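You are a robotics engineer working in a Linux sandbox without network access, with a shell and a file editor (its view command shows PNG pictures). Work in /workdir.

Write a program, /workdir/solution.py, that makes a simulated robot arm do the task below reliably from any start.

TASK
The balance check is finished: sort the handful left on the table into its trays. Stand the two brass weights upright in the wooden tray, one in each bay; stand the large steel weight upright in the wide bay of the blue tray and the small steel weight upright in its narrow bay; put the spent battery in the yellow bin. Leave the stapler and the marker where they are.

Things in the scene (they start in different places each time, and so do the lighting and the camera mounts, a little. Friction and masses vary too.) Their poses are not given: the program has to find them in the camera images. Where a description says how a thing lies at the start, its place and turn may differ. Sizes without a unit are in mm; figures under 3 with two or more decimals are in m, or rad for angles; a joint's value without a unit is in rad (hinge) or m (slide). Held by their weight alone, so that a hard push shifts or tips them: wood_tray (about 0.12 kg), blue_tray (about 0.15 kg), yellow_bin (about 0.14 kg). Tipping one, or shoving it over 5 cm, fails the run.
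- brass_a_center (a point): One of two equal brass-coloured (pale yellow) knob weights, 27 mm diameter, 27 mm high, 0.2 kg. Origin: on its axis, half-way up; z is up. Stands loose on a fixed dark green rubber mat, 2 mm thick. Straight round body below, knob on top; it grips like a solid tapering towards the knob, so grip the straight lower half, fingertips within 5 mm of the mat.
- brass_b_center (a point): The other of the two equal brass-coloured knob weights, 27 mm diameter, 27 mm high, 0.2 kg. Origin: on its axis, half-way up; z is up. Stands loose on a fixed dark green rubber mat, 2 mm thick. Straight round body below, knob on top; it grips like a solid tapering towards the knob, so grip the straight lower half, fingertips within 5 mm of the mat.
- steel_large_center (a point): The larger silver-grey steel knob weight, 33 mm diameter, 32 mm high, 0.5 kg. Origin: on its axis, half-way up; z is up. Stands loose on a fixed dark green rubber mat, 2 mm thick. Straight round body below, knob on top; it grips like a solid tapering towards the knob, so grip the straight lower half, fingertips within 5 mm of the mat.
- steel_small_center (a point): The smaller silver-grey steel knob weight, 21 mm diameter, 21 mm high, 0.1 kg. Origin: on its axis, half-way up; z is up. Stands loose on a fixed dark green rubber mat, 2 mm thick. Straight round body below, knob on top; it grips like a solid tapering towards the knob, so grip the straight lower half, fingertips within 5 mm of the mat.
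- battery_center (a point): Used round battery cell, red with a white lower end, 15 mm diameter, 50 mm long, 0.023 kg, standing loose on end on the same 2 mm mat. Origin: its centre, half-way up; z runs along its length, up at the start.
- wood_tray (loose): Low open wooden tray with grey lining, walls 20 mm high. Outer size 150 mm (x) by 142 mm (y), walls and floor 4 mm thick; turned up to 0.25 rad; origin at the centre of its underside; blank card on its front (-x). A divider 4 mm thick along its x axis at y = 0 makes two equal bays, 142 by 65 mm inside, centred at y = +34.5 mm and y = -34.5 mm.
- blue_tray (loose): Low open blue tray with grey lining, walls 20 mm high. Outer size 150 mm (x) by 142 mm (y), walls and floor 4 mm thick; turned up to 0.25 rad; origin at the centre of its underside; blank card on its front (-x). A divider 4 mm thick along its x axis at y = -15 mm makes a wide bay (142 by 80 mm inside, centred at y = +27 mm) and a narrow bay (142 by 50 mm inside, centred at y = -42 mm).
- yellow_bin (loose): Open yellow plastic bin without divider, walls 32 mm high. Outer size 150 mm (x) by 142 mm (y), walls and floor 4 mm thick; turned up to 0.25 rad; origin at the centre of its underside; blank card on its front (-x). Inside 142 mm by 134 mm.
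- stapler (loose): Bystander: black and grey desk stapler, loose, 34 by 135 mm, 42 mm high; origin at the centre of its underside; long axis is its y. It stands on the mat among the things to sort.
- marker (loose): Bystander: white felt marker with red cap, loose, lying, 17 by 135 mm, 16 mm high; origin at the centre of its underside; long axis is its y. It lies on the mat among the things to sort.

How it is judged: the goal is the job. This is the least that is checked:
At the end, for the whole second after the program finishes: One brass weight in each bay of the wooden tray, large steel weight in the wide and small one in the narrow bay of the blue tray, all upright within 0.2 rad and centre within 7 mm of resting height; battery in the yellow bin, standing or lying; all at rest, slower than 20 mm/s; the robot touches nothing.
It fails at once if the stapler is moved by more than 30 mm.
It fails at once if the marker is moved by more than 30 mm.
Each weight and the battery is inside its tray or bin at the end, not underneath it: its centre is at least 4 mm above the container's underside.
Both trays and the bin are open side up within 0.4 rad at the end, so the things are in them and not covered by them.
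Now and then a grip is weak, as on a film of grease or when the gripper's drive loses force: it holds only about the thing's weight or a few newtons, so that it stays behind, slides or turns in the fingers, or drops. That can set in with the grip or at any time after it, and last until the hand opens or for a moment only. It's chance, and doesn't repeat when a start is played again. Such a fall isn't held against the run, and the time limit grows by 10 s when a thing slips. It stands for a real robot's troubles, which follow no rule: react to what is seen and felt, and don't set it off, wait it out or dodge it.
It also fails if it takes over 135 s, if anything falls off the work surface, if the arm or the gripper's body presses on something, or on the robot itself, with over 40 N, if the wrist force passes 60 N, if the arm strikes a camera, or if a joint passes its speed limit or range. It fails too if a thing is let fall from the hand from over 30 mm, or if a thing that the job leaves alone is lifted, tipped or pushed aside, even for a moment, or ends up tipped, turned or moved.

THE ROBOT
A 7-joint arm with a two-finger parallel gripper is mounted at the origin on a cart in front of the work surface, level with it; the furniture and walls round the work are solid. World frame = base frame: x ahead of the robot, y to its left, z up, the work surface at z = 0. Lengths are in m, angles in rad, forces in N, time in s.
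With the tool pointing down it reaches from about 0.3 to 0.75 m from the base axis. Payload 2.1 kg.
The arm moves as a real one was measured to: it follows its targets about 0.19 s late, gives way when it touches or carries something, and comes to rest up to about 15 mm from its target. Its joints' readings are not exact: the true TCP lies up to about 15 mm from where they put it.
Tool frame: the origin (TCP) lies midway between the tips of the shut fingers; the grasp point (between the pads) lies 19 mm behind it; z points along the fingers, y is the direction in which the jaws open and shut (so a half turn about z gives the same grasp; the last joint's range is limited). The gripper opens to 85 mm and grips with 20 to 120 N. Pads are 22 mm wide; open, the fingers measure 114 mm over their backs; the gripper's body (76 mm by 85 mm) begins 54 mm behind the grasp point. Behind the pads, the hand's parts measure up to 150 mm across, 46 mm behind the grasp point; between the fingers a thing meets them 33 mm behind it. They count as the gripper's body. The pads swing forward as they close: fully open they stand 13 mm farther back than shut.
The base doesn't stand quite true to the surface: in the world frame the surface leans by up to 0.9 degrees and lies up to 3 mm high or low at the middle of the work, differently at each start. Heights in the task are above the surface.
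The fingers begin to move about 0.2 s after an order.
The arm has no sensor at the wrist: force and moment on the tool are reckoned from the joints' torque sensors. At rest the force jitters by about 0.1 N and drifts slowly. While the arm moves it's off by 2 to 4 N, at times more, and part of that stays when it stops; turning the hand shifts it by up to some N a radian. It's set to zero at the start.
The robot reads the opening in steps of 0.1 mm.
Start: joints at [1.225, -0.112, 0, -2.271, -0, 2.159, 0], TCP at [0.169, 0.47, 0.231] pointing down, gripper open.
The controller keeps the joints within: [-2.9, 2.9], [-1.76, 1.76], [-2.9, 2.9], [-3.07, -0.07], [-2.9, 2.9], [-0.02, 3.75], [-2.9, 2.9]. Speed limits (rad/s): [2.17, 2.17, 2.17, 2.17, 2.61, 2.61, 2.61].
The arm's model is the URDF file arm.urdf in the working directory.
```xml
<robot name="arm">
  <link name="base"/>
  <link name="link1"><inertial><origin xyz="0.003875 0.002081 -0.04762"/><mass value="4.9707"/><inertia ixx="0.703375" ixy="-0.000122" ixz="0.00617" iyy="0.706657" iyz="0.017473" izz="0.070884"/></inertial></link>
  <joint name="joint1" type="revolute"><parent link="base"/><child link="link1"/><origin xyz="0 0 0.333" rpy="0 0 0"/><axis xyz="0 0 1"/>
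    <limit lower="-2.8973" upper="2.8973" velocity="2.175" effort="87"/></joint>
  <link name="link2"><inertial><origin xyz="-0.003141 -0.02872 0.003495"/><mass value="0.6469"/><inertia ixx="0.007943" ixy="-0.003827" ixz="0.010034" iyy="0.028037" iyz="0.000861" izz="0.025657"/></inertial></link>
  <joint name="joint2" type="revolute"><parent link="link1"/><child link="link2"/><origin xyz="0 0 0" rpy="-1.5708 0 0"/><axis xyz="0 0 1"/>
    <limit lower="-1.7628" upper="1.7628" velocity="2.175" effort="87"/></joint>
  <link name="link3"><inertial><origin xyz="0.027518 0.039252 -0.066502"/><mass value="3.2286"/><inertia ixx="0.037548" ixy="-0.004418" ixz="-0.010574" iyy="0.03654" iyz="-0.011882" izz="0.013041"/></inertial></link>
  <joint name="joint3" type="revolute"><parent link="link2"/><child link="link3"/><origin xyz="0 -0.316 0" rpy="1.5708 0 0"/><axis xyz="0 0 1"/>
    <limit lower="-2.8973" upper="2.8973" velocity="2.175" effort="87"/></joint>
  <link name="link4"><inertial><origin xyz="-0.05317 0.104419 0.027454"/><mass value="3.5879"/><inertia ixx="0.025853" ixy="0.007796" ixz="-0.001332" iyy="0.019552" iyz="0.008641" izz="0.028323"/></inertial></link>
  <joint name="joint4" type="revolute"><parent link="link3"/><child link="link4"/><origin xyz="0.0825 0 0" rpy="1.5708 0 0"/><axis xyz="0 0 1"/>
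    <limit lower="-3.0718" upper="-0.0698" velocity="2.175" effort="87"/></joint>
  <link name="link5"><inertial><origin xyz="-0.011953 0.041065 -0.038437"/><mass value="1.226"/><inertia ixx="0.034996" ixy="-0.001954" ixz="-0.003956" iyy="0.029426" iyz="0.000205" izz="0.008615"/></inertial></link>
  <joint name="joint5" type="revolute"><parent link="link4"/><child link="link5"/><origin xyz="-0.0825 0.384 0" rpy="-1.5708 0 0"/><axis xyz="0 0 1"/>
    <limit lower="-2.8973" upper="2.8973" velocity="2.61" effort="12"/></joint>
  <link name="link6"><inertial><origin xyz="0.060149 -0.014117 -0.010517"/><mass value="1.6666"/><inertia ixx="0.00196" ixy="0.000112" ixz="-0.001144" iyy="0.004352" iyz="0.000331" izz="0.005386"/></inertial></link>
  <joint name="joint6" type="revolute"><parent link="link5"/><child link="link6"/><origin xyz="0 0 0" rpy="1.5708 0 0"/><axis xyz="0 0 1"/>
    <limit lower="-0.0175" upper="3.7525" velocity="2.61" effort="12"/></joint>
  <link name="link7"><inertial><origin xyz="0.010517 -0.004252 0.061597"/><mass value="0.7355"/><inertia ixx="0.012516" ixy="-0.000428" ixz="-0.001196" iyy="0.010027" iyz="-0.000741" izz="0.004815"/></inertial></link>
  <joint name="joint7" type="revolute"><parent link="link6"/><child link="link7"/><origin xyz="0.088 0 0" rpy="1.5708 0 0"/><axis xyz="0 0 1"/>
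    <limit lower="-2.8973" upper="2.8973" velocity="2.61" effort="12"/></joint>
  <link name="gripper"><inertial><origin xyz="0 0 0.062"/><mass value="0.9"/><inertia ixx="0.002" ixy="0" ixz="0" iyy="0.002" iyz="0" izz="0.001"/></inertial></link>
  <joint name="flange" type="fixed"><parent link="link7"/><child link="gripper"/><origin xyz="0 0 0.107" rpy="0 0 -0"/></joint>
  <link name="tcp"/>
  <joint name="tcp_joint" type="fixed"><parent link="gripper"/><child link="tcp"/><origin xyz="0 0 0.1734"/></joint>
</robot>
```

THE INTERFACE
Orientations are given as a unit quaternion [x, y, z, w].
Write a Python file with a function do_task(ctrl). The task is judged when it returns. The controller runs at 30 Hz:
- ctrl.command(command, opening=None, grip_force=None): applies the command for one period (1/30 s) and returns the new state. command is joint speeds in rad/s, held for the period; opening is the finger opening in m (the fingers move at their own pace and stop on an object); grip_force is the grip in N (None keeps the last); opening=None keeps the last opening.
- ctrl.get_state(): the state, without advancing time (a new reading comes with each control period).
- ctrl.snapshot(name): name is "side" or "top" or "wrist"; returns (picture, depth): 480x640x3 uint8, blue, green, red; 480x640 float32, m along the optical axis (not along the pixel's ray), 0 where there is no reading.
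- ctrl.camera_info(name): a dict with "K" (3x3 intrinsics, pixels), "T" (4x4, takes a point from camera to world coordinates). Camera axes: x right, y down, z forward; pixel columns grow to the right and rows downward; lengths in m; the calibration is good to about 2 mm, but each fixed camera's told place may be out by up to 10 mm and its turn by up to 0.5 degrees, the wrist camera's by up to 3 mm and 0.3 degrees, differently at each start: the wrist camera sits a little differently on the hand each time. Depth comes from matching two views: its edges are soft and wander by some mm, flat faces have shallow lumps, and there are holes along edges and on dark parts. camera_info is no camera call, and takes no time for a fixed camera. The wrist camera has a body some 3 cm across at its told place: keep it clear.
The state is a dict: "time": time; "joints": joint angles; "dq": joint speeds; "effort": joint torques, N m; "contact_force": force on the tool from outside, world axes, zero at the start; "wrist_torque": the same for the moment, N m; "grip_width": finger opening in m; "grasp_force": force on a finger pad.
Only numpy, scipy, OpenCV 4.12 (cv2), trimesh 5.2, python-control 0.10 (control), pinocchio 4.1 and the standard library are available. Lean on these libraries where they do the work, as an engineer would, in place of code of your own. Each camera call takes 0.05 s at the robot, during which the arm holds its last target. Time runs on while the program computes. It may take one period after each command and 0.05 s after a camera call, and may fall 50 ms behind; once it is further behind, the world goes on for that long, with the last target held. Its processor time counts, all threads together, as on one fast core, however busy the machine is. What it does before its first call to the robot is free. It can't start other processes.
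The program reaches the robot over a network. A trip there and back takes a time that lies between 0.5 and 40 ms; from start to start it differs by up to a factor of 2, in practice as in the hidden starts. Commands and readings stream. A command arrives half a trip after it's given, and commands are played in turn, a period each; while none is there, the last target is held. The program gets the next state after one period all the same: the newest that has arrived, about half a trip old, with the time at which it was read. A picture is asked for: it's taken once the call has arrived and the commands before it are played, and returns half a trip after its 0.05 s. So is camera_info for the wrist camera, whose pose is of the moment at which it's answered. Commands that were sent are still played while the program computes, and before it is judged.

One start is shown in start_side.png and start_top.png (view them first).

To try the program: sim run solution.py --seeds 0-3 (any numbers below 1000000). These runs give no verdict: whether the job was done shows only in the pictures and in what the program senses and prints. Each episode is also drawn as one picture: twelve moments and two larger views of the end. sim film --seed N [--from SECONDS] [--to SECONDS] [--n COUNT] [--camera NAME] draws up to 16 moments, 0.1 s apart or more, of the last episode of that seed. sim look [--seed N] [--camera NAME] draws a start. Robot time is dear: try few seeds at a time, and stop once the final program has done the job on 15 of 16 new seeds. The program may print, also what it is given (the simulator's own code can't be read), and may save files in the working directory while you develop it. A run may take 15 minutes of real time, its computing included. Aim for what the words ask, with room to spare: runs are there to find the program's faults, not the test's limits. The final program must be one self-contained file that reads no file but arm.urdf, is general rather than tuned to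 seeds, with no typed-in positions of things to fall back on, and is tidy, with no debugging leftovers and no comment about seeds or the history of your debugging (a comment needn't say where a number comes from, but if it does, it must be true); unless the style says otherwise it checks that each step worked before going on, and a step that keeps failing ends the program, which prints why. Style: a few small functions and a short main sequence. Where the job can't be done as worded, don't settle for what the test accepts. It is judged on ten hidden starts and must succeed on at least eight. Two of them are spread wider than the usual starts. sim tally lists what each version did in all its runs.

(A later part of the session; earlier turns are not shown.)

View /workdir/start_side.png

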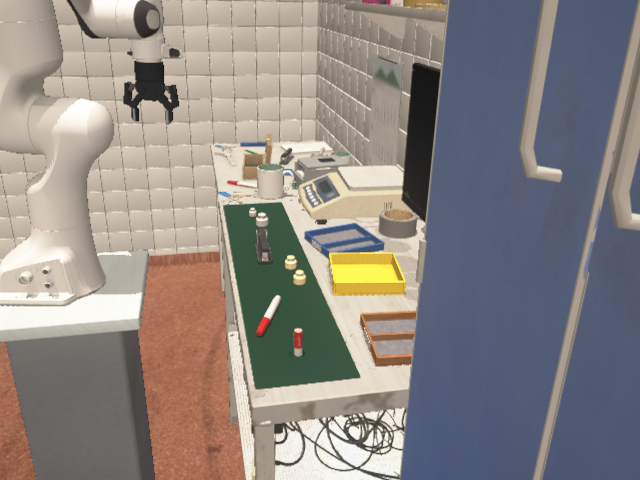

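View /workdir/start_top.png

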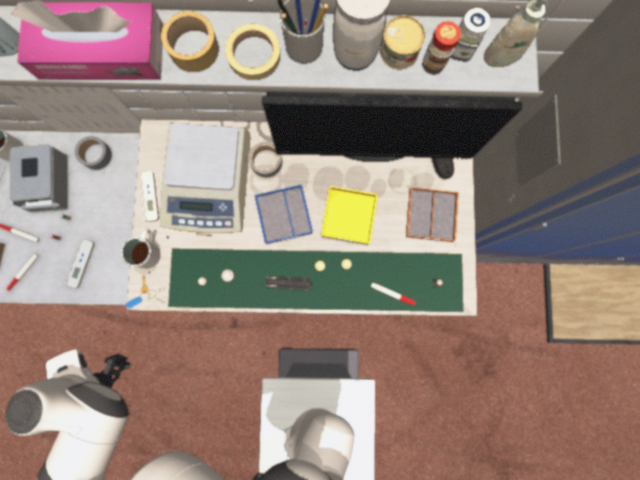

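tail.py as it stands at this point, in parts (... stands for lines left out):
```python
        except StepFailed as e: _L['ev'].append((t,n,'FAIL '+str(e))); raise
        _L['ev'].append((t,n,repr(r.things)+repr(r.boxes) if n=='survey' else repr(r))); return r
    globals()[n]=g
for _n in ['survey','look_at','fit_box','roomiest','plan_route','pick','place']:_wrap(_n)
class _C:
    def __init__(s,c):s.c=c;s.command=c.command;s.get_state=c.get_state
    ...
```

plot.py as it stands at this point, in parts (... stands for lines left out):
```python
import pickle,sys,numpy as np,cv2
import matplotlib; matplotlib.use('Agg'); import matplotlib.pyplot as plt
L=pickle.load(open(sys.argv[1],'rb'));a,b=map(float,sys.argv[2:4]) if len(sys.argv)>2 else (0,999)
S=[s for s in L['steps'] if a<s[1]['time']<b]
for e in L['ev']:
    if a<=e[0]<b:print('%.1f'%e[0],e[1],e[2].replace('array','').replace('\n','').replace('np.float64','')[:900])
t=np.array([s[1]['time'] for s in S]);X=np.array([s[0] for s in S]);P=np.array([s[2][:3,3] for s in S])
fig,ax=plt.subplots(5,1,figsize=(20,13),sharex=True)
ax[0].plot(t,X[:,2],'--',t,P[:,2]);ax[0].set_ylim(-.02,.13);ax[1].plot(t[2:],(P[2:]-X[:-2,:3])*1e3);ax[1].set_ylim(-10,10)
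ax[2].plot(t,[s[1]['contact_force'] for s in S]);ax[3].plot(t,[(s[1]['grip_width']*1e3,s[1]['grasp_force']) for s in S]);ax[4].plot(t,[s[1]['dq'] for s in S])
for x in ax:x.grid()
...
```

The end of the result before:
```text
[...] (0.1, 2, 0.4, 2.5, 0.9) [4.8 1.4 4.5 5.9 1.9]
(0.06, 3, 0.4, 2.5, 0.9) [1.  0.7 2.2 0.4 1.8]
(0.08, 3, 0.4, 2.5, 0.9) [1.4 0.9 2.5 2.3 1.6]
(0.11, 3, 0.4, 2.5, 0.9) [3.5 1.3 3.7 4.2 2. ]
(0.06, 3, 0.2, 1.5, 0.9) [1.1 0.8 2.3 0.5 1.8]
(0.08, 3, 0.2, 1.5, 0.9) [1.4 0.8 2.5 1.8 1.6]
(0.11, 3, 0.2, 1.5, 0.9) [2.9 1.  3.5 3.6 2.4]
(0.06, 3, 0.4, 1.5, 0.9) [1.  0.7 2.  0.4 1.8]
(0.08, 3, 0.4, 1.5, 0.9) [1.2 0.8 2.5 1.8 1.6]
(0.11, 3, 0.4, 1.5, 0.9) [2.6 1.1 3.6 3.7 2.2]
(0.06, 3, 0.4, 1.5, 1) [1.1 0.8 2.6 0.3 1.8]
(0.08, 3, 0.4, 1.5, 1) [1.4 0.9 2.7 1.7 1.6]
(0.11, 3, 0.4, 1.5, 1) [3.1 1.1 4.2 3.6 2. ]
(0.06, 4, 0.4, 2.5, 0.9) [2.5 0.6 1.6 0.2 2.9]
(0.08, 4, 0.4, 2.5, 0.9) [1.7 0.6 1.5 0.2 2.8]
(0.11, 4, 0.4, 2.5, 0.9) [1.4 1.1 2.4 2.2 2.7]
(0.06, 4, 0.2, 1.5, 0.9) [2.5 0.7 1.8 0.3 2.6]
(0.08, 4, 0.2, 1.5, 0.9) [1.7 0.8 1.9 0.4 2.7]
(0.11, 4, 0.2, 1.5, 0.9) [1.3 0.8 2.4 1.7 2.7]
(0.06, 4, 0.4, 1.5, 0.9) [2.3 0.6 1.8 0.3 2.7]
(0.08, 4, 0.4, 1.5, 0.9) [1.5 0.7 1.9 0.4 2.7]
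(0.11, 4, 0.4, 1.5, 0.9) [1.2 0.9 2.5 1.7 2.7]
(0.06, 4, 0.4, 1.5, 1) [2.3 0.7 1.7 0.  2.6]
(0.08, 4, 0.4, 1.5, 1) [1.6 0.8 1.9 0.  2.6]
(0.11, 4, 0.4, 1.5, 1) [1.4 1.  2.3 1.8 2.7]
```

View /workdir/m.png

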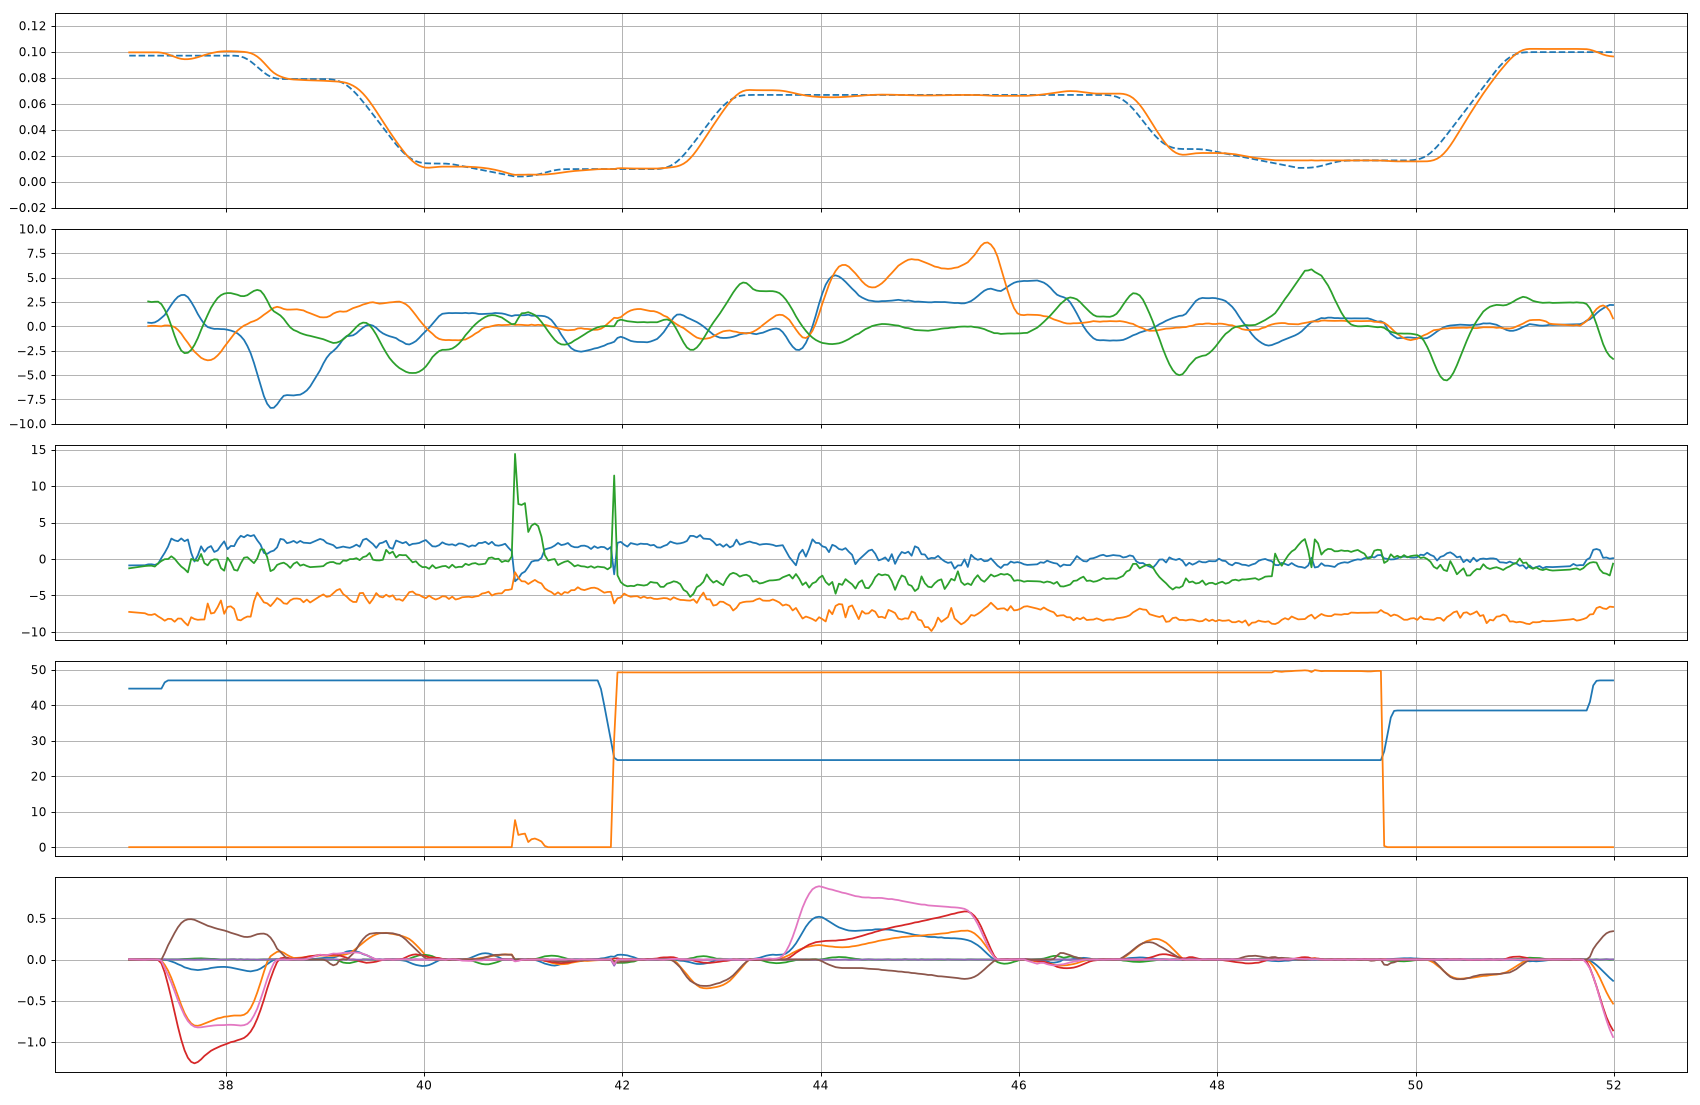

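```bash
cd /workdir; cp solution.py v1.py; python - <<'E'
s=open('solution.py').read()
s=s.replace('[self.target] * 3, maxlen=3)','[self.target] * 5, maxlen=5)  # the readings trail by four periods').replace('older, last, q = self.wanted','due, _, older, last, q = self.wanted').replace('np.clip(older -','np.clip(due -').replace('2.5 * error','1.5 * error')
a=s.index('def height_above_table');b=s.index('def clusters')
s=s[:a]+'''def height_above_table(points, hsv):
    """Heights over a plane that is sunk onto the lowest broad surface, allowing for the mat."""
    green = (hsv[::20, 0] > 60) & (hsv[::20, 0] < 92) & (hsv[::20, 1] > 60)
    z = points[::20, 2] - MAT * green
    basis = np.c_[points[::20, :2], np.ones(len(z))].astype(float)
    plane = np.array([0, 0, np.percentile(z, 25)])
    for above in (0.008, 0.004, 0.003, 0.002, 0.002, 0.0015, 0.0015):
        near = (z - basis @ plane < above) & (z - basis @ plane > -2 * above)
        plane = np.linalg.lstsq(basis[near], z[near], rcond=None)[0]
    return points[:, 2] - points[:, :2] @ plane[:2] - plane[2]


'''+s[b:]
s=s.replace('points[..., 2] > -0.05','points[..., 2] > -0.04')
s=s.replace('''abs(arm.state["grip_width"] - kind.diameter) > 0.003:''','''not -0.005 < arm.state["grip_width"] - kind.diameter < 0.002:''')
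s=s.replace("np.hanning(17) / np.hanning(17).sum()","np.hanning(17)[1:-1] / 8")
open('solution.py','w').write(s)
E
cat > a8.py <<'E'
from a5 import *
import sys
idf=S.identify
def ident(p,hsv,floor,cr):
    r=idf(p,hsv,floor,cr)
    if r and not cr:rec.append((r.kind,S.upright(r),np.median(hsv[:,1]),np.median(hsv[:,0]),r.misfit*1e3,(S.floor_under(r)-floor)*1e3))
    return r
S.identify=ident;rec=[];lv=[]
for f in sys.argv[1:]:
    L=pickle.load(open(f,'rb'));V=[S.look(S.Arm(C(w))) for w in L['shots']];sc=S.Scene(V[:3])
    for v in V:
        g=(v.hsv[:,0]>60)&(v.hsv[:,0]<92)&(v.hsv[:,1]>60)
        if g.sum()>2000:lv.append(np.median(v.height[g])*1e3)
        S.find_things(v,sc.boxes,v.y,.3)
print('mat h',np.percentile(lv,[0,5,50,95,100]))
for k in sorted({r[:2] for r in rec}):
    A=np.array([r[2:] for r in rec if r[:2]==k]);print(k,len(A),A.min(0).round(2),np.median(A,0).round(2),A.max(0).round(2))
E
python a8.py d/r*.pkl; cat solution.py tail.py > dev.py; sim run dev.py --seeds 1-4
```

```text
mat h [1.8347 1.8691 1.959  2.0293 2.0541]
('battery', np.True_) 6 [15.    5.    0.54 -0.95] [46.    8.5   0.66 -0.73] [98.   19.    0.75 -0.65]
('brass weight', np.True_) 21 [53.   21.    0.44 -0.69] [71.   22.    0.66 -0.27] [84.   26.    0.8  -0.01]
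('large steel weight', np.True_) 10 [18.   19.    0.51 -0.64] [19.5  19.    0.72 -0.46] [22.   19.    0.81 -0.02]
('small steel weight', np.True_) 10 [18.   19.    0.47 -0.44] [19.   19.    0.59 -0.27] [22.   19.    0.74 -0.1 ]
seed 1: stopped at 118.03 s: the program stopped with an error, or used up its computing time (118.03 s, 1.47 s of it while the program computed)
  peaks (forces smoothed over 0.04 s; joint_speed as a share of its limit): {'wrist_N': 7.93, 'joint_speed': 0.48}
  printed:
    Traceback (most recent call last):
      File "/workdir/dev.py", line 593, in do_task
        n='d/r%d.pkl'%(_t.time()*1000%1e8);_p.dump(_L,open(n,'wb'));print(n)
                                           ~~~~~~~^^^^^^^^^^^^^^^^^
    OSError: [Errno 27] File too large
    14 s: the battery slipped out of the hand
    20 s: no large steel weight is in sight
    31 s: the fingers did not close on the brass weight
    51 s: brass weight put in the wooden tray
    51 s: no small steel weight is in sight
    73 s: battery put in the yellow bin
    73 s: no large steel weight is in sight
    86 s: the fingers did not close on the brass weight
    93 s: no small steel weight is in sight
    98 s: no large steel weight is in sight
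    107 s: the fingers did not close on the brass weight
    113 s: no small steel weight is in sight
    118 s: no large steel weight is in sight
    Giving up after 4 tries: no large steel weight is in sight
seed 2: ran (87.47 s, 0.47 s of it while the program computed)
  peaks (forces smoothed over 0.04 s; joint_speed as a share of its limit): {'wrist_N': 6.79, 'joint_speed': 0.56}
  printed:
    22 s: battery put in the yellow bin
    36 s: large steel weight put in the blue tray
    50 s: brass weight put in the wooden tray
    66 s: brass weight put in the wooden tray
    79 s: small steel weight put in the blue tray
    Done: all five things are seen in their places.
    d/r19798541.pkl
seed 3: ran (89.84 s, 0.66 s of it while the program computed)
  peaks (forces smoothed over 0.04 s; joint_speed as a share of its limit): {'wrist_N': 6.49, 'joint_speed': 0.62}
  printed:
    20 s: battery put in the yellow bin
    35 s: large steel weight put in the blue tray
    51 s: brass weight put in the wooden tray
    65 s: brass weight put in the wooden tray
    82 s: small steel weight put in the blue tray
    Done: all five things are seen in their places.
    d/r19798234.pkl
seed 4: ran (95.62 s, 0.61 s of it while the program computed)
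  peaks (forces smoothed over 0.04 s; joint_speed as a share of its limit): {'wrist_N': 17.61, 'joint_speed': 0.44}
  printed:
    19 s: battery put in the yellow bin
    32 s: large steel weight put in the blue tray
    47 s: brass weight put in the wooden tray
    54 s: the brass weight slipped out of the hand
    74 s: small steel weight put in the blue tray
    88 s: brass weight put in the wooden tray
    Done: all five things are seen in their places.
    d/r19834489.pkl
seed 1 drawn, picture: /workdir/pics/film_8_1.png
seed 2 drawn, picture: /workdir/pics/film_8_2.png
seed 3 drawn, picture: /workdir/pics/film_8_3.png
seed 4 drawn, picture: /workdir/pics/film_8_4.png
4 run
```

```bash
cd /workdir; ls -la d; python plot.py d/r19834489.pkl 47 64 | cut -c1-700; sim film --seed 1 --from 11.5 --to 15 --n 12 --camera wrist
```

View /workdir/m.png

View /workdir/pics/film_8_1.png

View /workdir/pics/film_8_2.png

```text
total 314188
drwxr-xr-x 2 agent agent     4096 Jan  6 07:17 .
drwxr-xr-x 6 agent agent     4096 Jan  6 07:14 ..
-rw-r--r-- 1 agent agent      400 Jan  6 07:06 model.npy
-rw-r--r-- 1 agent agent  6453016 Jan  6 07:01 p0_1799218870194.pkl
-rw-r--r-- 1 agent agent  6453016 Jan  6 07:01 p0_1799218870204.pkl
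-rw-r--r-- 1 agent agent 45660028 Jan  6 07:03 p1.pkl
-rw-r--r-- 1 agent agent 46790944 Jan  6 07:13 r19615933.pkl
-rw-r--r-- 1 agent agent 46856427 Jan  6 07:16 r19798234.pkl
-rw-r--r-- 1 agent agent 46809559 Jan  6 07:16 r19798541.pkl
-rw-r--r-- 1 agent agent 55569274 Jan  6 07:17 r19834489.pkl
-rw-r--r-- 1 agent agent 67108864 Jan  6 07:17 r19839022.pkl
47.4 look_at Thing(kind='brass weight', centre=([ 0.6083, -0.2493,  0.024 ]), axis=([0., 0., 1.]), misfit=(0.0004911705131586792), cropped=np.False_)
47.4 roomiest ([ 0.3906, -0.2241,  0.0056, -0.75  ])
47.4 plan_route ([[ 0.3906, -0.2241,  0.0806, -0.75  ]])
49.2 look_at Thing(kind='brass weight', centre=([ 0.3897, -0.216 ,  0.0219]), axis=([0., 0., 1.]), misfit=(0.0004804823650704577), cropped=np.False_)
47.4 pick (0.0013626649476406513)
52.3 roomiest ([ 0.6266, -0.3178,  0.0124, -1.5589])
52.3 plan_route ([[ 0.39  , -0.216 ,  0.0624, -0.75  ],       [ 0.39  , -0.3178,  0.0624, -1.5589],       [ 0.6266, -0.3178,  0.0624, -1.5589]])
52.3 place FAIL the brass weight slipped out of the hand
59.8 fit_box ([ 0.6155, -0.2903,  0.009 ,  0.0105])
59.8 fit_box ([0.6406, 0.1124, 0.0068, 0.1121])
59.8 fit_box ([ 0.6861, -0.0795,  0.0112, -0.057 ])
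54.0 survey [Thing(kind='small steel weight', centre=([ 0.5004, -0.2625,  0.019 ]), axis=([0., 0., 1.]), misfit=(0.0006742671437129113), cropped=np.False_), Thing(kind='brass weight', centre=([ 0.6092, -0.2529,  0.0247]), axis=([0., 0., 1.]), misfit=(0.0006862226171789648), cropped=np.False_), Thing(kind='brass weight', centre=([ 0.3906, -0.224 ,  0.0192]), axis=([0., 0., 1.]), misfit=(0.0007347775364793173), cropped=np.False_), Thing(kind='battery', centre=([ 0.6811, -0.0776,  0.0389]), axis=([0., 0., 1.]), misfit=(0.0005321816471177448), cropped=np.False_), Thing(kind='large steel weight', centre=([0.6372, 0.1483, 0.0279]), axis=([0., 0., 1.]), misfit=(0.0008063063424134481), cropped=np.Fa
59.8 roomiest ([ 0.5004, -0.2625,  0.0085,  0.    ])
59.8 plan_route ([[ 0.5004, -0.2625,  0.0835,  0.    ]])
62.9 look_at Thing(kind='small steel weight', centre=([ 0.4978, -0.2557,  0.0187]), axis=([0., 0., 1.]), misfit=(0.00046182640930762033), cropped=np.False_)
59.8 pick (0.0017340285895510853)
picture: /workdir/pics/part_0_1.png
```

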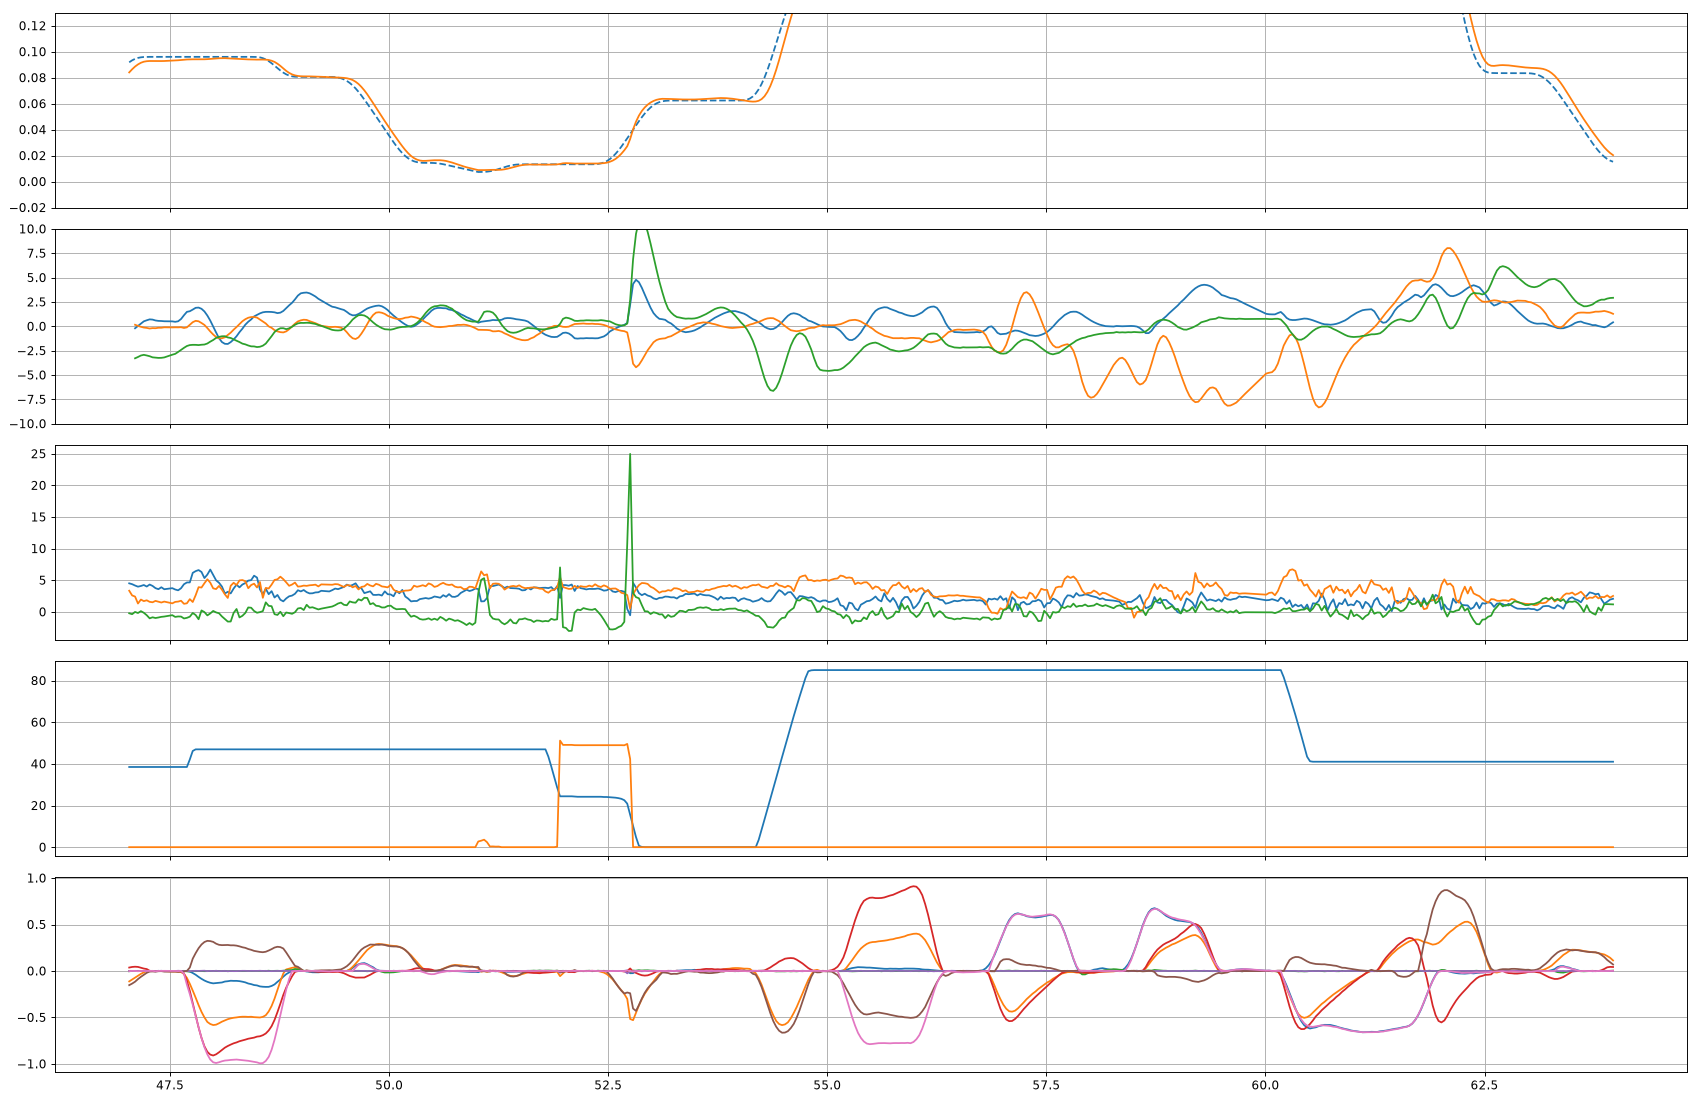

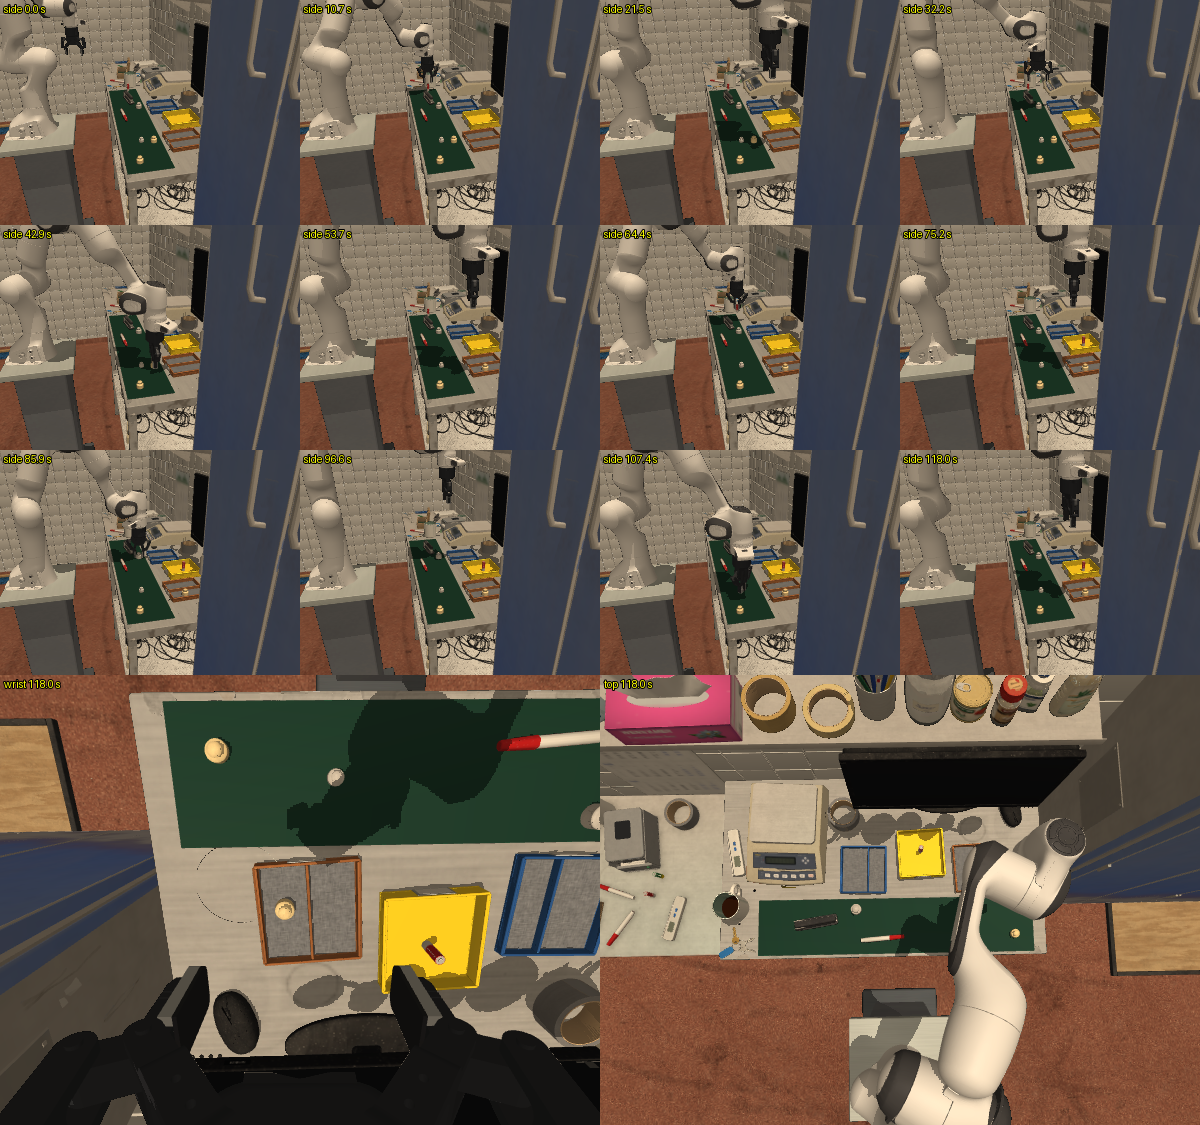

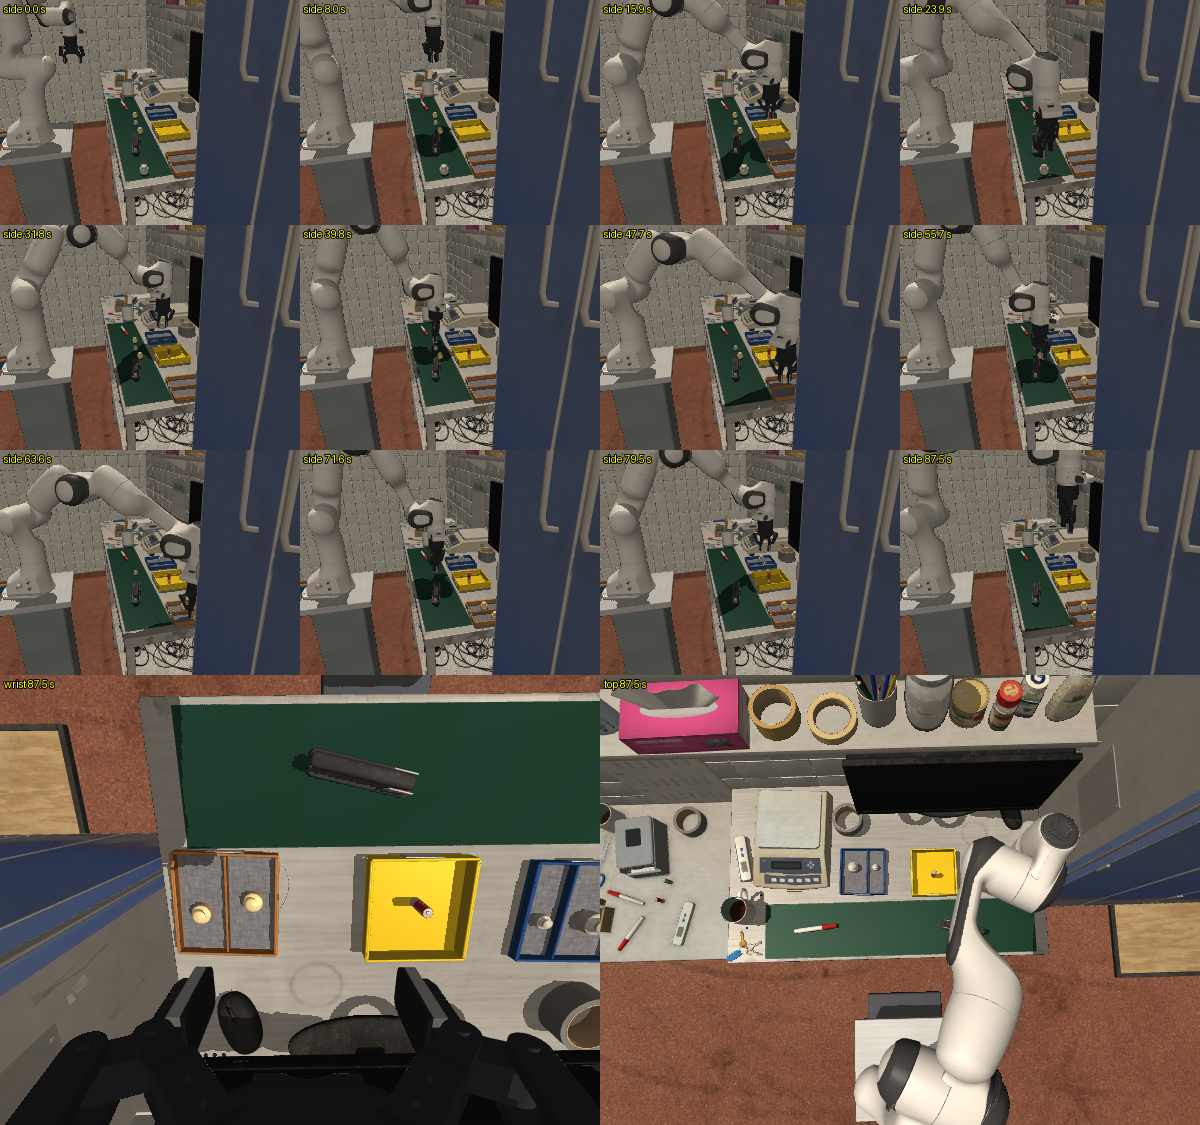

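```bash
cd /workdir; rm d/r19839022.pkl; python - <<'E'
s=open('solution.py').read()
def rep(a,b):
    global s
    assert a in s,a
    s=s.replace(a,b)
def cut(a,b,new):
    global s
    i=s.index(a);j=s.index(b,i) if b else len(s);s=s[:i]+new+s[j:]
rep('''A hand pose is [x, y, z, yaw]: the place of the TCP and the turn of the downward hand.
''','''A hand pose is [x, y, z, yaw, lean]: the TCP's place, the hand's turn about the vertical,
and its lean about the axis of the jaws (0: pointing down). A box pose is [x, y, z, yaw].
''')
rep('"kind centre axis misfit cropped"','"kind centre axis misfit"')
rep('"y points height hsv border"','"y points height hsv on_mat border"')
rep('[0.54, y, 0.30, 0.0]','[0.54, y, 0.30, 0.0, 0.0]')
rep('''FULL_OPEN, GRIP_FORCE = 0.085, 50.0
FREE_SPEED, CARRY_SPEED, NEAR_SPEED, TOUCH_SPEED = 0.35, 0.22, 0.10, 0.015
''','''FULL_OPEN = 0.085
FREE_SPEED, CARRY_SPEED, NEAR_SPEED, TOUCH_SPEED, TURN_SPEED = 0.40, 0.22, 0.10, 0.02, 1.1
WRIST_RANGE = 2.7
RIGHTING_LEAN = 1.05  # lifts a lying weight's knob well past the point where it tips onto its base
''')
rep('''def rotation(yaw):
    return pin.rpy.rpyToMatrix(np.pi, 0.0, yaw)
''','''def rotation(pose):
    return pin.rpy.rpyToMatrix(np.pi, pose[4], pose[3])


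def at_height(pose, z):
    return np.r_[pose[:2], z, pose[3:]]
''')
rep('rotation(pose[3])','rotation(pose)')
rep('self.opening, self.load = FULL_OPEN, 0.0\n        hand','self.opening, self.grip_force, self.load = FULL_OPEN, 20.0, 0.0\n        hand')
rep('matrixToRpy(hand.rotation)[2]]','matrixToRpy(hand.rotation)[2], 0.0]')
rep('grip_force=GRIP_FORCE','grip_force=self.grip_force')
rep('''        times = np.r_[0, np.cumsum(np.linalg.norm(np.diff(corners, axis=0) / [speed, speed, speed, 1.1], axis=1))]
''','''        durations = np.linalg.norm(np.diff(corners, axis=0) / np.repeat([speed, TURN_SPEED], [3, 2]), axis=1)
        times = np.r_[0, np.cumsum(durations)]
''')
rep('self.move(np.r_[self.pose[:2], z, self.pose[3]], speed, watch)','self.move(at_height(self.pose, z), speed, watch)')
rep('self.step(self.pose - [0, 0, speed * DT, 0])','self.step(at_height(self.pose, self.pose[2] - speed * DT))')
rep('z > self.pose[2] + 0.006','z > self.pose[2] + 0.007')
rep('''        self.wait(0.3 + abs(opening - self.state["grip_width"]) / 0.12)
''','''        self.wait(0.3 + abs(opening - self.state["grip_width"]) / 0.14)

    def empty(self):
        """Whether the closing fingers have got as far as they were told to."""
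        return self.state["grip_width"] < self.opening + 0.001
''')
cut('    points, hsv = points[keep]','    z = points[::20, 2]','''    hsv = balanced_hsv(picture[keep])
    on_mat = (hsv[:, 0] > 60) & (hsv[:, 0] < 92) & (hsv[:, 1] > 60)
    height = height_above_table(points[keep], on_mat)
    return View(arm.pose[1], points[keep], height, hsv, on_mat, distance[keep] < 7)


def balanced_hsv(colours):
    """Hue, saturation and value, with the light's tint (as seen on pale surfaces) taken out."""
    sample = colours[::50].astype(float)
    white = np.median(sample[sample.min(1) >= np.percentile(sample.min(1), 90)], axis=0)
    return cv2.cvtColor(cv2.transform(colours[None], np.diag(white.min() / white)), cv2.COLOR_BGR2HSV)[0]


def height_above_table(points, on_mat):
    """Heights over a plane that is sunk onto the lowest broad surface, allowing for the mat."""
''')
rep('MAT * green','MAT * on_mat[::20]')
rep('''    """The x and y of points in the frame of a pose [x, y, z, yaw]."""''','''    """The x and y of points in the frame of a box."""''')
cut('def wall_points','    points = view.points[walls]','''def has_colour(hsv, name):
    low, high = BOXES[name].hue
    return (hsv[:, 0] >= low) & (hsv[:, 0] <= high) & (hsv[:, 1] > 100)


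def wall_points(view, name):
    """The points that have a box's colour and wall height, dropped onto the table."""
    wall = BOXES[name].wall
    walls = has_colour(view.hsv, name) & (view.height > 0.55 * wall) & (view.height < wall + 0.006)
''')
cut('def find_box','def surface_distance','''def fit_box(view, name, guess):
    """The pose of a tray or bin near a guess, or None if its walls are not seen there."""
    points = wall_points(view, name)
    points = thinned(points[wall_distance(points, name, guess) < 0.025], 800)
    if len(points) < 200:
        return None
    guess = np.r_[guess[:2], points[:, 2].mean(), guess[3]]
    fit = least_squares(lambda p: np.r_[wall_distance(points, name, p), [0.3, 0.3, 1, 0.03] * (p - guess)],
                        guess, loss="soft_l1", f_scale=0.002, max_nfev=25)
    return fit.x if np.median(fit.fun) < 0.004 else None


def find_box(views, name):
    """The pose of a tray or bin, from the nearest view that shows it."""
    points = np.vstack([wall_points(view, name) for view in views])
    outlines = [cv2.convexHull(points[index, :2].copy()) for index in clusters(points, 0.006)]
    if outlines:
        centre, _, angle = cv2.minAreaRect(max(outlines, key=cv2.contourArea))
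        for view in sorted(views, key=lambda view: abs(view.y - centre[1])):
            pose = fit_box(view, name, np.r_[centre, 0, np.radians((angle + 45) % 90 - 45)])
            if pose is not None:
                return pose
    raise StepFailed(f"the {name} is not in sight")


''')
cut('def identify','def find_things','''def identify(points, hsv, floor):
    """The thing that a group of points shows best, or None. The weights are told apart by size."""
    red = np.mean(((hsv[:, 0] < 8) | (hsv[:, 0] > 170)) & (hsv[:, 1] > 100)) > 0.1
    top = np.percentile(points[:, 2], 95) - floor
    width = min(cv2.minAreaRect(points[:, :2].copy())[1])
    fits = []
    for name, kind in KINDS.items():
        headings = [None] if abs(top - kind.height) < 0.004 else []
        if abs(top - kind.diameter) < 0.004 and red == (name == "battery"):
            headings += list(np.arange(4) * np.pi / 2)
        if 0.55 < width / kind.diameter < 1.7:
            fits += [Thing(name, *fit_thing(thinned(points, 200), name, floor, heading)) for heading in headings]
    return min(fits, key=lambda thing: thing.misfit, default=None)


''')
cut('        wall = (wall_distance(view','    things = []','''        distance = wall_distance(view.points[index], name, pose)
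        index = index[(distance > 0.014) | (distance > 0.006) & ~has_colour(view.hsv[index], name)]
''')
cut('        things.append(identify(','def skyline','''        thing = identify(points, view.hsv[group], floor)
        if thing and (upright(thing) and thing.misfit < 0.001 or not cropped and thing.misfit < 0.0014):
            things.append(thing)
    return things


''')
rep('if not thing.cropped and all(','if all(')
rep('''        self.things = []
''','''        mat = np.vstack([view.points[view.on_mat & (view.height < 0.005)] for view in views])
        self.mat_start, self.mat_end = np.percentile(mat[:, :2], [1, 99], axis=0)
        self.things = []
''')
cut('def hand_gaps',None,'''def hand_gaps(obstacles, pose, opening):
    """For each nearby obstacle and each part of the hand: the gap beside it and the gap ahead of it."""
    parts = np.array([  # centre x, y; half size x, y; distance behind the fingertips
        [0, 0, 0.012, opening / 2 + 0.013, 0.0],      # fingers
        [0, 0, 0.020, opening / 2 + 0.032, 0.038],    # lower links
        [0, 0, 0.020, 0.075, 0.052],                  # upper links
        [0, 0, 0.044, 0.044, 0.070],                  # body and wrist
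        [-0.06, 0, 0.042, 0.020, 0.122],              # camera
        [0.037, 0.037, 0.042, 0.042, 0.165]])         # lug on the wrist
    local = (obstacles[apart(obstacles, pose) < 0.14 + 0.2 * pose[4]] - pose[:3]) @ rotation(pose)
    return (abs(local[:, None, :2] - parts[:, :2]) - parts[:, 2:4]).max(2), local[:, 2:] + parts[:, 4]


def room(obstacles, pose, opening):
    return np.maximum(*hand_gaps(obstacles, pose, opening)).min(initial=0.025)


def roomiest(obstacles, poses, opening, preferred_yaw):
    """The pose with the most room round the hand, turned no more than is useful."""
    return max(poses, key=lambda pose: room(obstacles, pose, opening) - 0.003 * abs(pose[3] - preferred_yaw))


def plan_route(scene, start, goal, opening, clearance):
    """A level route to above the goal: short, and passing over as little as possible."""
    low = goal[2] - 0.06

    def rate(corners):
        poses = np.vstack([np.linspace(a, b, int(apart(a, b) / 0.015 + abs(a[3] - b[3]) / 0.3) + 2)
                           for a, b in zip(corners, corners[1:])])
        gaps = (hand_gaps(scene.obstacles, at_height(pose, low), opening) for pose in poses)
        climbs = np.array([-ahead[beside < 0.012].min(initial=0) for beside, ahead in gaps])
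        return np.sum(1 + 100 * climbs), climbs.max(), corners[1:]

    lanes = np.linspace(scene.mat_start[0] + 0.06, scene.mat_end[0], 3)
    routes = [np.array([start, [x, *start[1:]], [x, *goal[1:]], goal]) for x in lanes] + [np.array([start, goal])]
    _, climb, corners = min(map(rate, routes), key=lambda rating: rating[0])
    corners[:, 2] = max(goal[2], low + climb + clearance)
    return corners


def travel(arm, scene, goal, speed, clearance=0.02, watch=None):
    """Rise as far as needed and go to the goal, or to straight above it."""
    route = plan_route(scene, arm.pose, goal, max(arm.opening, arm.state["grip_width"]), clearance)
    if arm.pose[2] < route[0, 2]:
        arm.move_z(route[0, 2], watch=watch)
    arm.move(route, speed, watch)
    arm.wait(0.2)


# ---------------------------------------------------------------- the job

def survey(arm):
    """Let go, rise and look over the whole table, from the nearer end."""
    if arm.pose[2] < 0.14:
        arm.load, arm.opening = 0.0, min(arm.state["grip_width"] + 0.014, FULL_OPEN)
        arm.wait(0.3)
        arm.move_z(0.14, CARRY_SPEED)
    arm.opening = FULL_OPEN
    views = []
    for pose in SURVEY_POSES[::1 if arm.pose[1] > 0 else -1]:
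        arm.move(pose, FREE_SPEED)
        arm.wait(0.2)
        views.append(look(arm))
    return Scene(views)


def look_at(arm, scene, kind, place):
    """Measure from close by the thing that should be at a place."""
    things = [thing for thing in find_things(look(arm), scene.boxes, place[1], 0.09)
              if thing.kind == kind and apart(thing.centre, place) < 0.045]
    if not things:
        raise StepFailed(f"the {kind} is not where it should be")
    return min(things, key=lambda thing: apart(thing.centre, place))


def pad_retreat(opening):
    """How far the fingertips stand behind the TCP; they swing on 57 mm links."""
    return 0.057 - np.sqrt(0.057 ** 2 - (opening / 2 - 0.005) ** 2)


def grasps(thing):
    """Hand poses for gripping a thing. A lying weight is taken with the camera on its knob's side."""
    bearing = np.arctan2(thing.centre[1], thing.centre[0])
    if upright(thing):
        turns = np.linspace(-2.1, 2.1, 29)
    else:
        turns = np.arctan2(thing.axis[1], thing.axis[0]) - bearing + np.array([0, np.pi])
        turns = turns[:2 if thing.kind == "battery" else 1] % (2 * np.pi) - np.pi
        if thing.kind == "battery":
            turns = turns[abs(turns) < WRIST_RANGE]
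    return [np.r_[thing.centre[:2], floor_under(thing), bearing + turn, 0]
            for turn in np.clip(turns, -WRIST_RANGE, WRIST_RANGE)]


def pick(arm, scene, thing):
    """Grip a thing, and return how far the TCP is above the thing's underside."""
    kind, others = KINDS[thing.kind], scene.without(thing)
    arm.opening = opening = kind.diameter + 0.020
    grasp = roomiest(others, grasps(thing), opening, -0.8)
    tight = room(others, grasp, opening) < 0.005
    if tight:
        arm.opening = opening = kind.diameter + 0.012
    travel(arm, scene, at_height(grasp, grasp[2] + 0.075), FREE_SPEED)
    seen = look_at(arm, scene, thing.kind, thing.centre)
    if upright(seen) != upright(thing):
        raise StepFailed(f"the {thing.kind} does not lie as it seemed to")
    grasp = min(grasps(seen), key=lambda pose: abs(pose[3] - grasp[3]))
    floor = grasp[2]
    tall = thing.kind == "battery" and upright(thing)
    hold = 0.012 if tall else 0.002 - pad_retreat(kind.diameter)
    stop = floor + (hold if tall else 0.035 if tight else 0.005)
    arm.move([at_height(grasp, arm.pose[2] - 0.01), at_height(grasp, stop)], NEAR_SPEED)
    if not tall:
        felt = arm.touch_down(floor - 0.018) + pad_retreat(opening)
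        if felt > floor + 0.008:
            raise StepFailed(f"a finger met something beside the {thing.kind}")
        arm.move_z(felt + hold)
    # A light grip that stops short does not shoot a slipping, tapered weight out of the hand.
    arm.grip_force = 22 + 26 * kind.mass
    arm.set_fingers(kind.diameter - 0.008)
    if not -0.005 < arm.state["grip_width"] - kind.diameter < 0.002:
        raise StepFailed(f"the fingers did not close on the {thing.kind}")
    arm.load = kind.mass
    scene.remove(thing)
    return hold


def check_grip(arm, kind):
    if arm.empty():
        raise StepFailed(f"the {kind} slipped out of the hand")


def set_down(arm, scene, kind, spot, margin):
    """Lower the gripped thing, feeling for the floor from a margin above; let go, rise and find it."""
    arm.move([at_height(spot, arm.pose[2] - 0.005), at_height(spot, spot[2] + margin)], NEAR_SPEED, arm.empty)
    check_grip(arm, kind)
    arm.move_z(arm.touch_down(spot[2] - 0.02))
    arm.load = 0.0
    arm.set_fingers(KINDS[kind].diameter + 0.013)
    arm.move([at_height(spot, spot[2] + 0.07), np.r_[spot[:2], spot[2] + 0.08, spot[3], 0]], NEAR_SPEED)
    arm.wait(0.1)
    thing = look_at(arm, scene, kind, spot)
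    scene.add(thing)
    return thing


def stand_up(arm, scene, thing):
    """Stand a fallen weight on a free part of the mat, by leaning the hand over with it."""
    pick(arm, scene, thing)
    x, z = scene.mat_start[0] + 0.045, floor_under(thing) + 0.010
    ys = sorted(np.linspace(0.8 * scene.mat_start[1], 0.8 * scene.mat_end[1], 25), key=lambda y: abs(y - arm.pose[1]))
    spots = [np.array([x, y, z, np.arctan2(y, x), RIGHTING_LEAN]) for y in ys]
    spot = max(spots, key=lambda pose: room(scene.obstacles, pose, 0.05))
    travel(arm, scene, np.r_[x, spot[1], z + 0.05, spot[3], 0], CARRY_SPEED, watch=arm.empty)
    arm.move(at_height(spot, arm.pose[2]), NEAR_SPEED, arm.empty)
    stood = set_down(arm, scene, thing.kind, spot, 0.02)
    if not upright(stood):
        raise StepFailed(f"the {thing.kind} did not stay upright")
    return stood


def spot_in(slot, box, x, z, turn):
    """A hand pose in a slot, the jaws opening along the bay but for a turn."""
    place = box[:3] + pin.utils.rotate("z", float(box[3])) @ [x, slot.y, BOX_FLOOR + z]
    return np.r_[place, box[3] - np.pi / 2 + turn, 0]


def place(arm, scene, slot, hold):
    """Carry the gripped thing to its slot, set it down and see that it is there."""
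    width, box = arm.state["grip_width"], scene.boxes[slot.box]
    spots = [spot_in(slot, box, x, hold, turn) for turn in (0, -0.3) for x in (-0.01, -0.03, 0.01, 0.03)]
    spot = roomiest(scene.obstacles, spots, width + 0.014, spots[0][3])
    travel(arm, scene, at_height(spot, spot[2] + 0.05), CARRY_SPEED, hold + 0.025, arm.empty)
    check_grip(arm, slot.kind)
    refit = fit_box(look(arm), slot.box, box)
    if refit is not None:
        spot = spot_in(slot, refit, in_frame(spot, box)[0], hold, spot[3] - spots[0][3])
        scene.boxes[slot.box] = refit
    # A weight that has slid down shows in the grip's width; the battery does not.
    may_have_slid = slot.kind == "battery" or arm.state["grip_width"] < width - 0.0005
    thing = set_down(arm, scene, slot.kind, spot, 0.035 if may_have_slid else 0.009)
    if not fills(thing, slot, scene.boxes):
        raise StepFailed(f"the {slot.kind} does not stand in its place")


def fill(arm, scene, slot):
    loose = scene.loose_things(slot.kind)
    if not loose:
        raise StepFailed(f"no {slot.kind} is in sight")
    thing = min(loose, key=lambda thing: apart(thing.centre, arm.pose))
    if not upright(thing) and thing.kind != "battery":
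        thing = stand_up(arm, scene, thing)
    place(arm, scene, slot, pick(arm, scene, thing))


def do_task(ctrl):
    arm = Arm(ctrl)
    failures = []
    while True:
        job = "survey"
        try:
            scene = survey(arm)
            if not scene.open_slots():
                print("Done: all five things are seen in their places.")
                return
            for job in sorted(scene.open_slots(), key=failures.count):
                fill(arm, scene, job)
                print(f"{arm.state['time']:.0f} s: {job.kind} put in the {job.box}")
        except StepFailed as reason:
            print(f"{arm.state['time']:.0f} s: {reason}")
            failures.append(job)
            if failures.count(job) == MAX_FAILURES:
                print(f"Giving up after {MAX_FAILURES} tries: {reason}")
                return
''')
open('solution.py','w').write(s)
t=open('tail.py').read()
t=t.replace("_p.dump(_L,open(n,'wb'))","_L['shots']=[(a,(cv2.imencode('.png',b[0])[1],cv2.imencode('.png',np.uint16(np.minimum(b[1],6)*1e4))[1]),c,d) for a,b,c,d in _L['shots']];_L['z']=1;_p.dump(_L,open(n,'wb'))").replace("'pick','place'","'pick','place','stand_up'")
open('tail.py','w').write(t)
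open('ld.py','w').write('''import pickle,cv2,numpy as np
def load(f):
    L=pickle.load(open(f,'rb'))
    if 'z' in L:L['shots']=[(a,(cv2.imdecode(b[0],-1),np.float32(cv2.imdecode(b[1],-1)/1e4)),c,d) for a,b,c,d in L['shots']]
    return L
''')
p=open('plot.py').read().replace("pickle.load(open(sys.argv[1],'rb'))","__import__('ld').load(sys.argv[1])").replace("P[2:]-X[:-2,:3]","P[4:]-X[:-4,:3]").replace("t[2:]","t[4:]");open('plot.py','w').write(p)
E
cat > a8.py <<'E'
from a5 import *
import sys,ld
rec=[];lv=[];col={n:[] for n in S.BOXES}
for f in sys.argv[1:]:
    L=ld.load(f);V=[S.look(S.Arm(C(w))) for w in L['shots']];t=time.time();sc=S.Scene(V[:3]);print(f,round(time.time()-t,2),[t.kind[:5] for t in sc.things],sc.mat_start,sc.mat_end)
    for v in V:
        if v.on_mat.sum()>2000:lv.append(np.median(v.height[v.on_mat])*1e3)
        for t in S.find_things(v,sc.boxes,v.y,.3):
            rec.append((t.kind,bool(S.upright(t)),t.misfit*1e3))
            if not S.upright(t) or t.misfit>.0009:print(V.index(v) if 0 else '',t)
    for n,b in sc.boxes.items():
        v=min(V[:3],key=lambda v:abs(v.y-b[1]));s=(S.wall_distance(v.points,n,b)<.003)&(v.height>.012);col[n].append(np.median(v.hsv[s],0))
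print('mat h',np.percentile(lv,[0,5,50,95,100]))
for n in col:print(n,np.min(col[n],0),np.max(col[n],0))
for k in sorted({r[:2] for r in rec}):
    A=np.array([r[2:] for r in rec if r[:2]==k]);print(k,len(A),A.min(0).round(2),np.median(A,0).round(2),A.max(0).round(2))
E
OMP_NUM_THREADS=1 python a8.py d/r*.pkl
```

```text
d/r19615933.pkl 0.23 ['brass', 'large', 'batte', 'small', 'brass'] [ 0.3635 -0.412 ] [0.5344 0.4234]
d/r19798234.pkl 0.19 ['brass', 'batte', 'small', 'brass', 'large'] [ 0.3619 -0.4165] [0.5324 0.4223]
d/r19798541.pkl 0.32 ['small', 'brass', 'brass', 'batte', 'large'] [ 0.3638 -0.4138] [0.5342 0.4245]
d/r19834489.pkl 0.29 ['small', 'batte', 'brass', 'brass', 'large'] [ 0.3611 -0.4168] [0.5324 0.4216]
 Thing(kind='large steel weight', centre=array([ 0.5005, -0.0878,  0.0249]), axis=array([0., 0., 1.]), misfit=np.float64(0.0009170748679262475))
mat h [1.8347 1.8674 1.9532 2.0448 2.0686]
wooden tray [ 14. 122. 155.] [ 15. 144. 164.]
blue tray [107. 136. 144.] [108. 171. 168.]
yellow bin [ 25. 199. 141.] [ 26. 248. 153.]
('battery', True) 24 [0.44] [0.6] [0.87]
('brass weight', True) 76 [0.44] [0.63] [0.88]
('large steel weight', True) 33 [0.51] [0.67] [0.92]
('small steel weight', True) 37 [0.41] [0.59] [0.85]
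```

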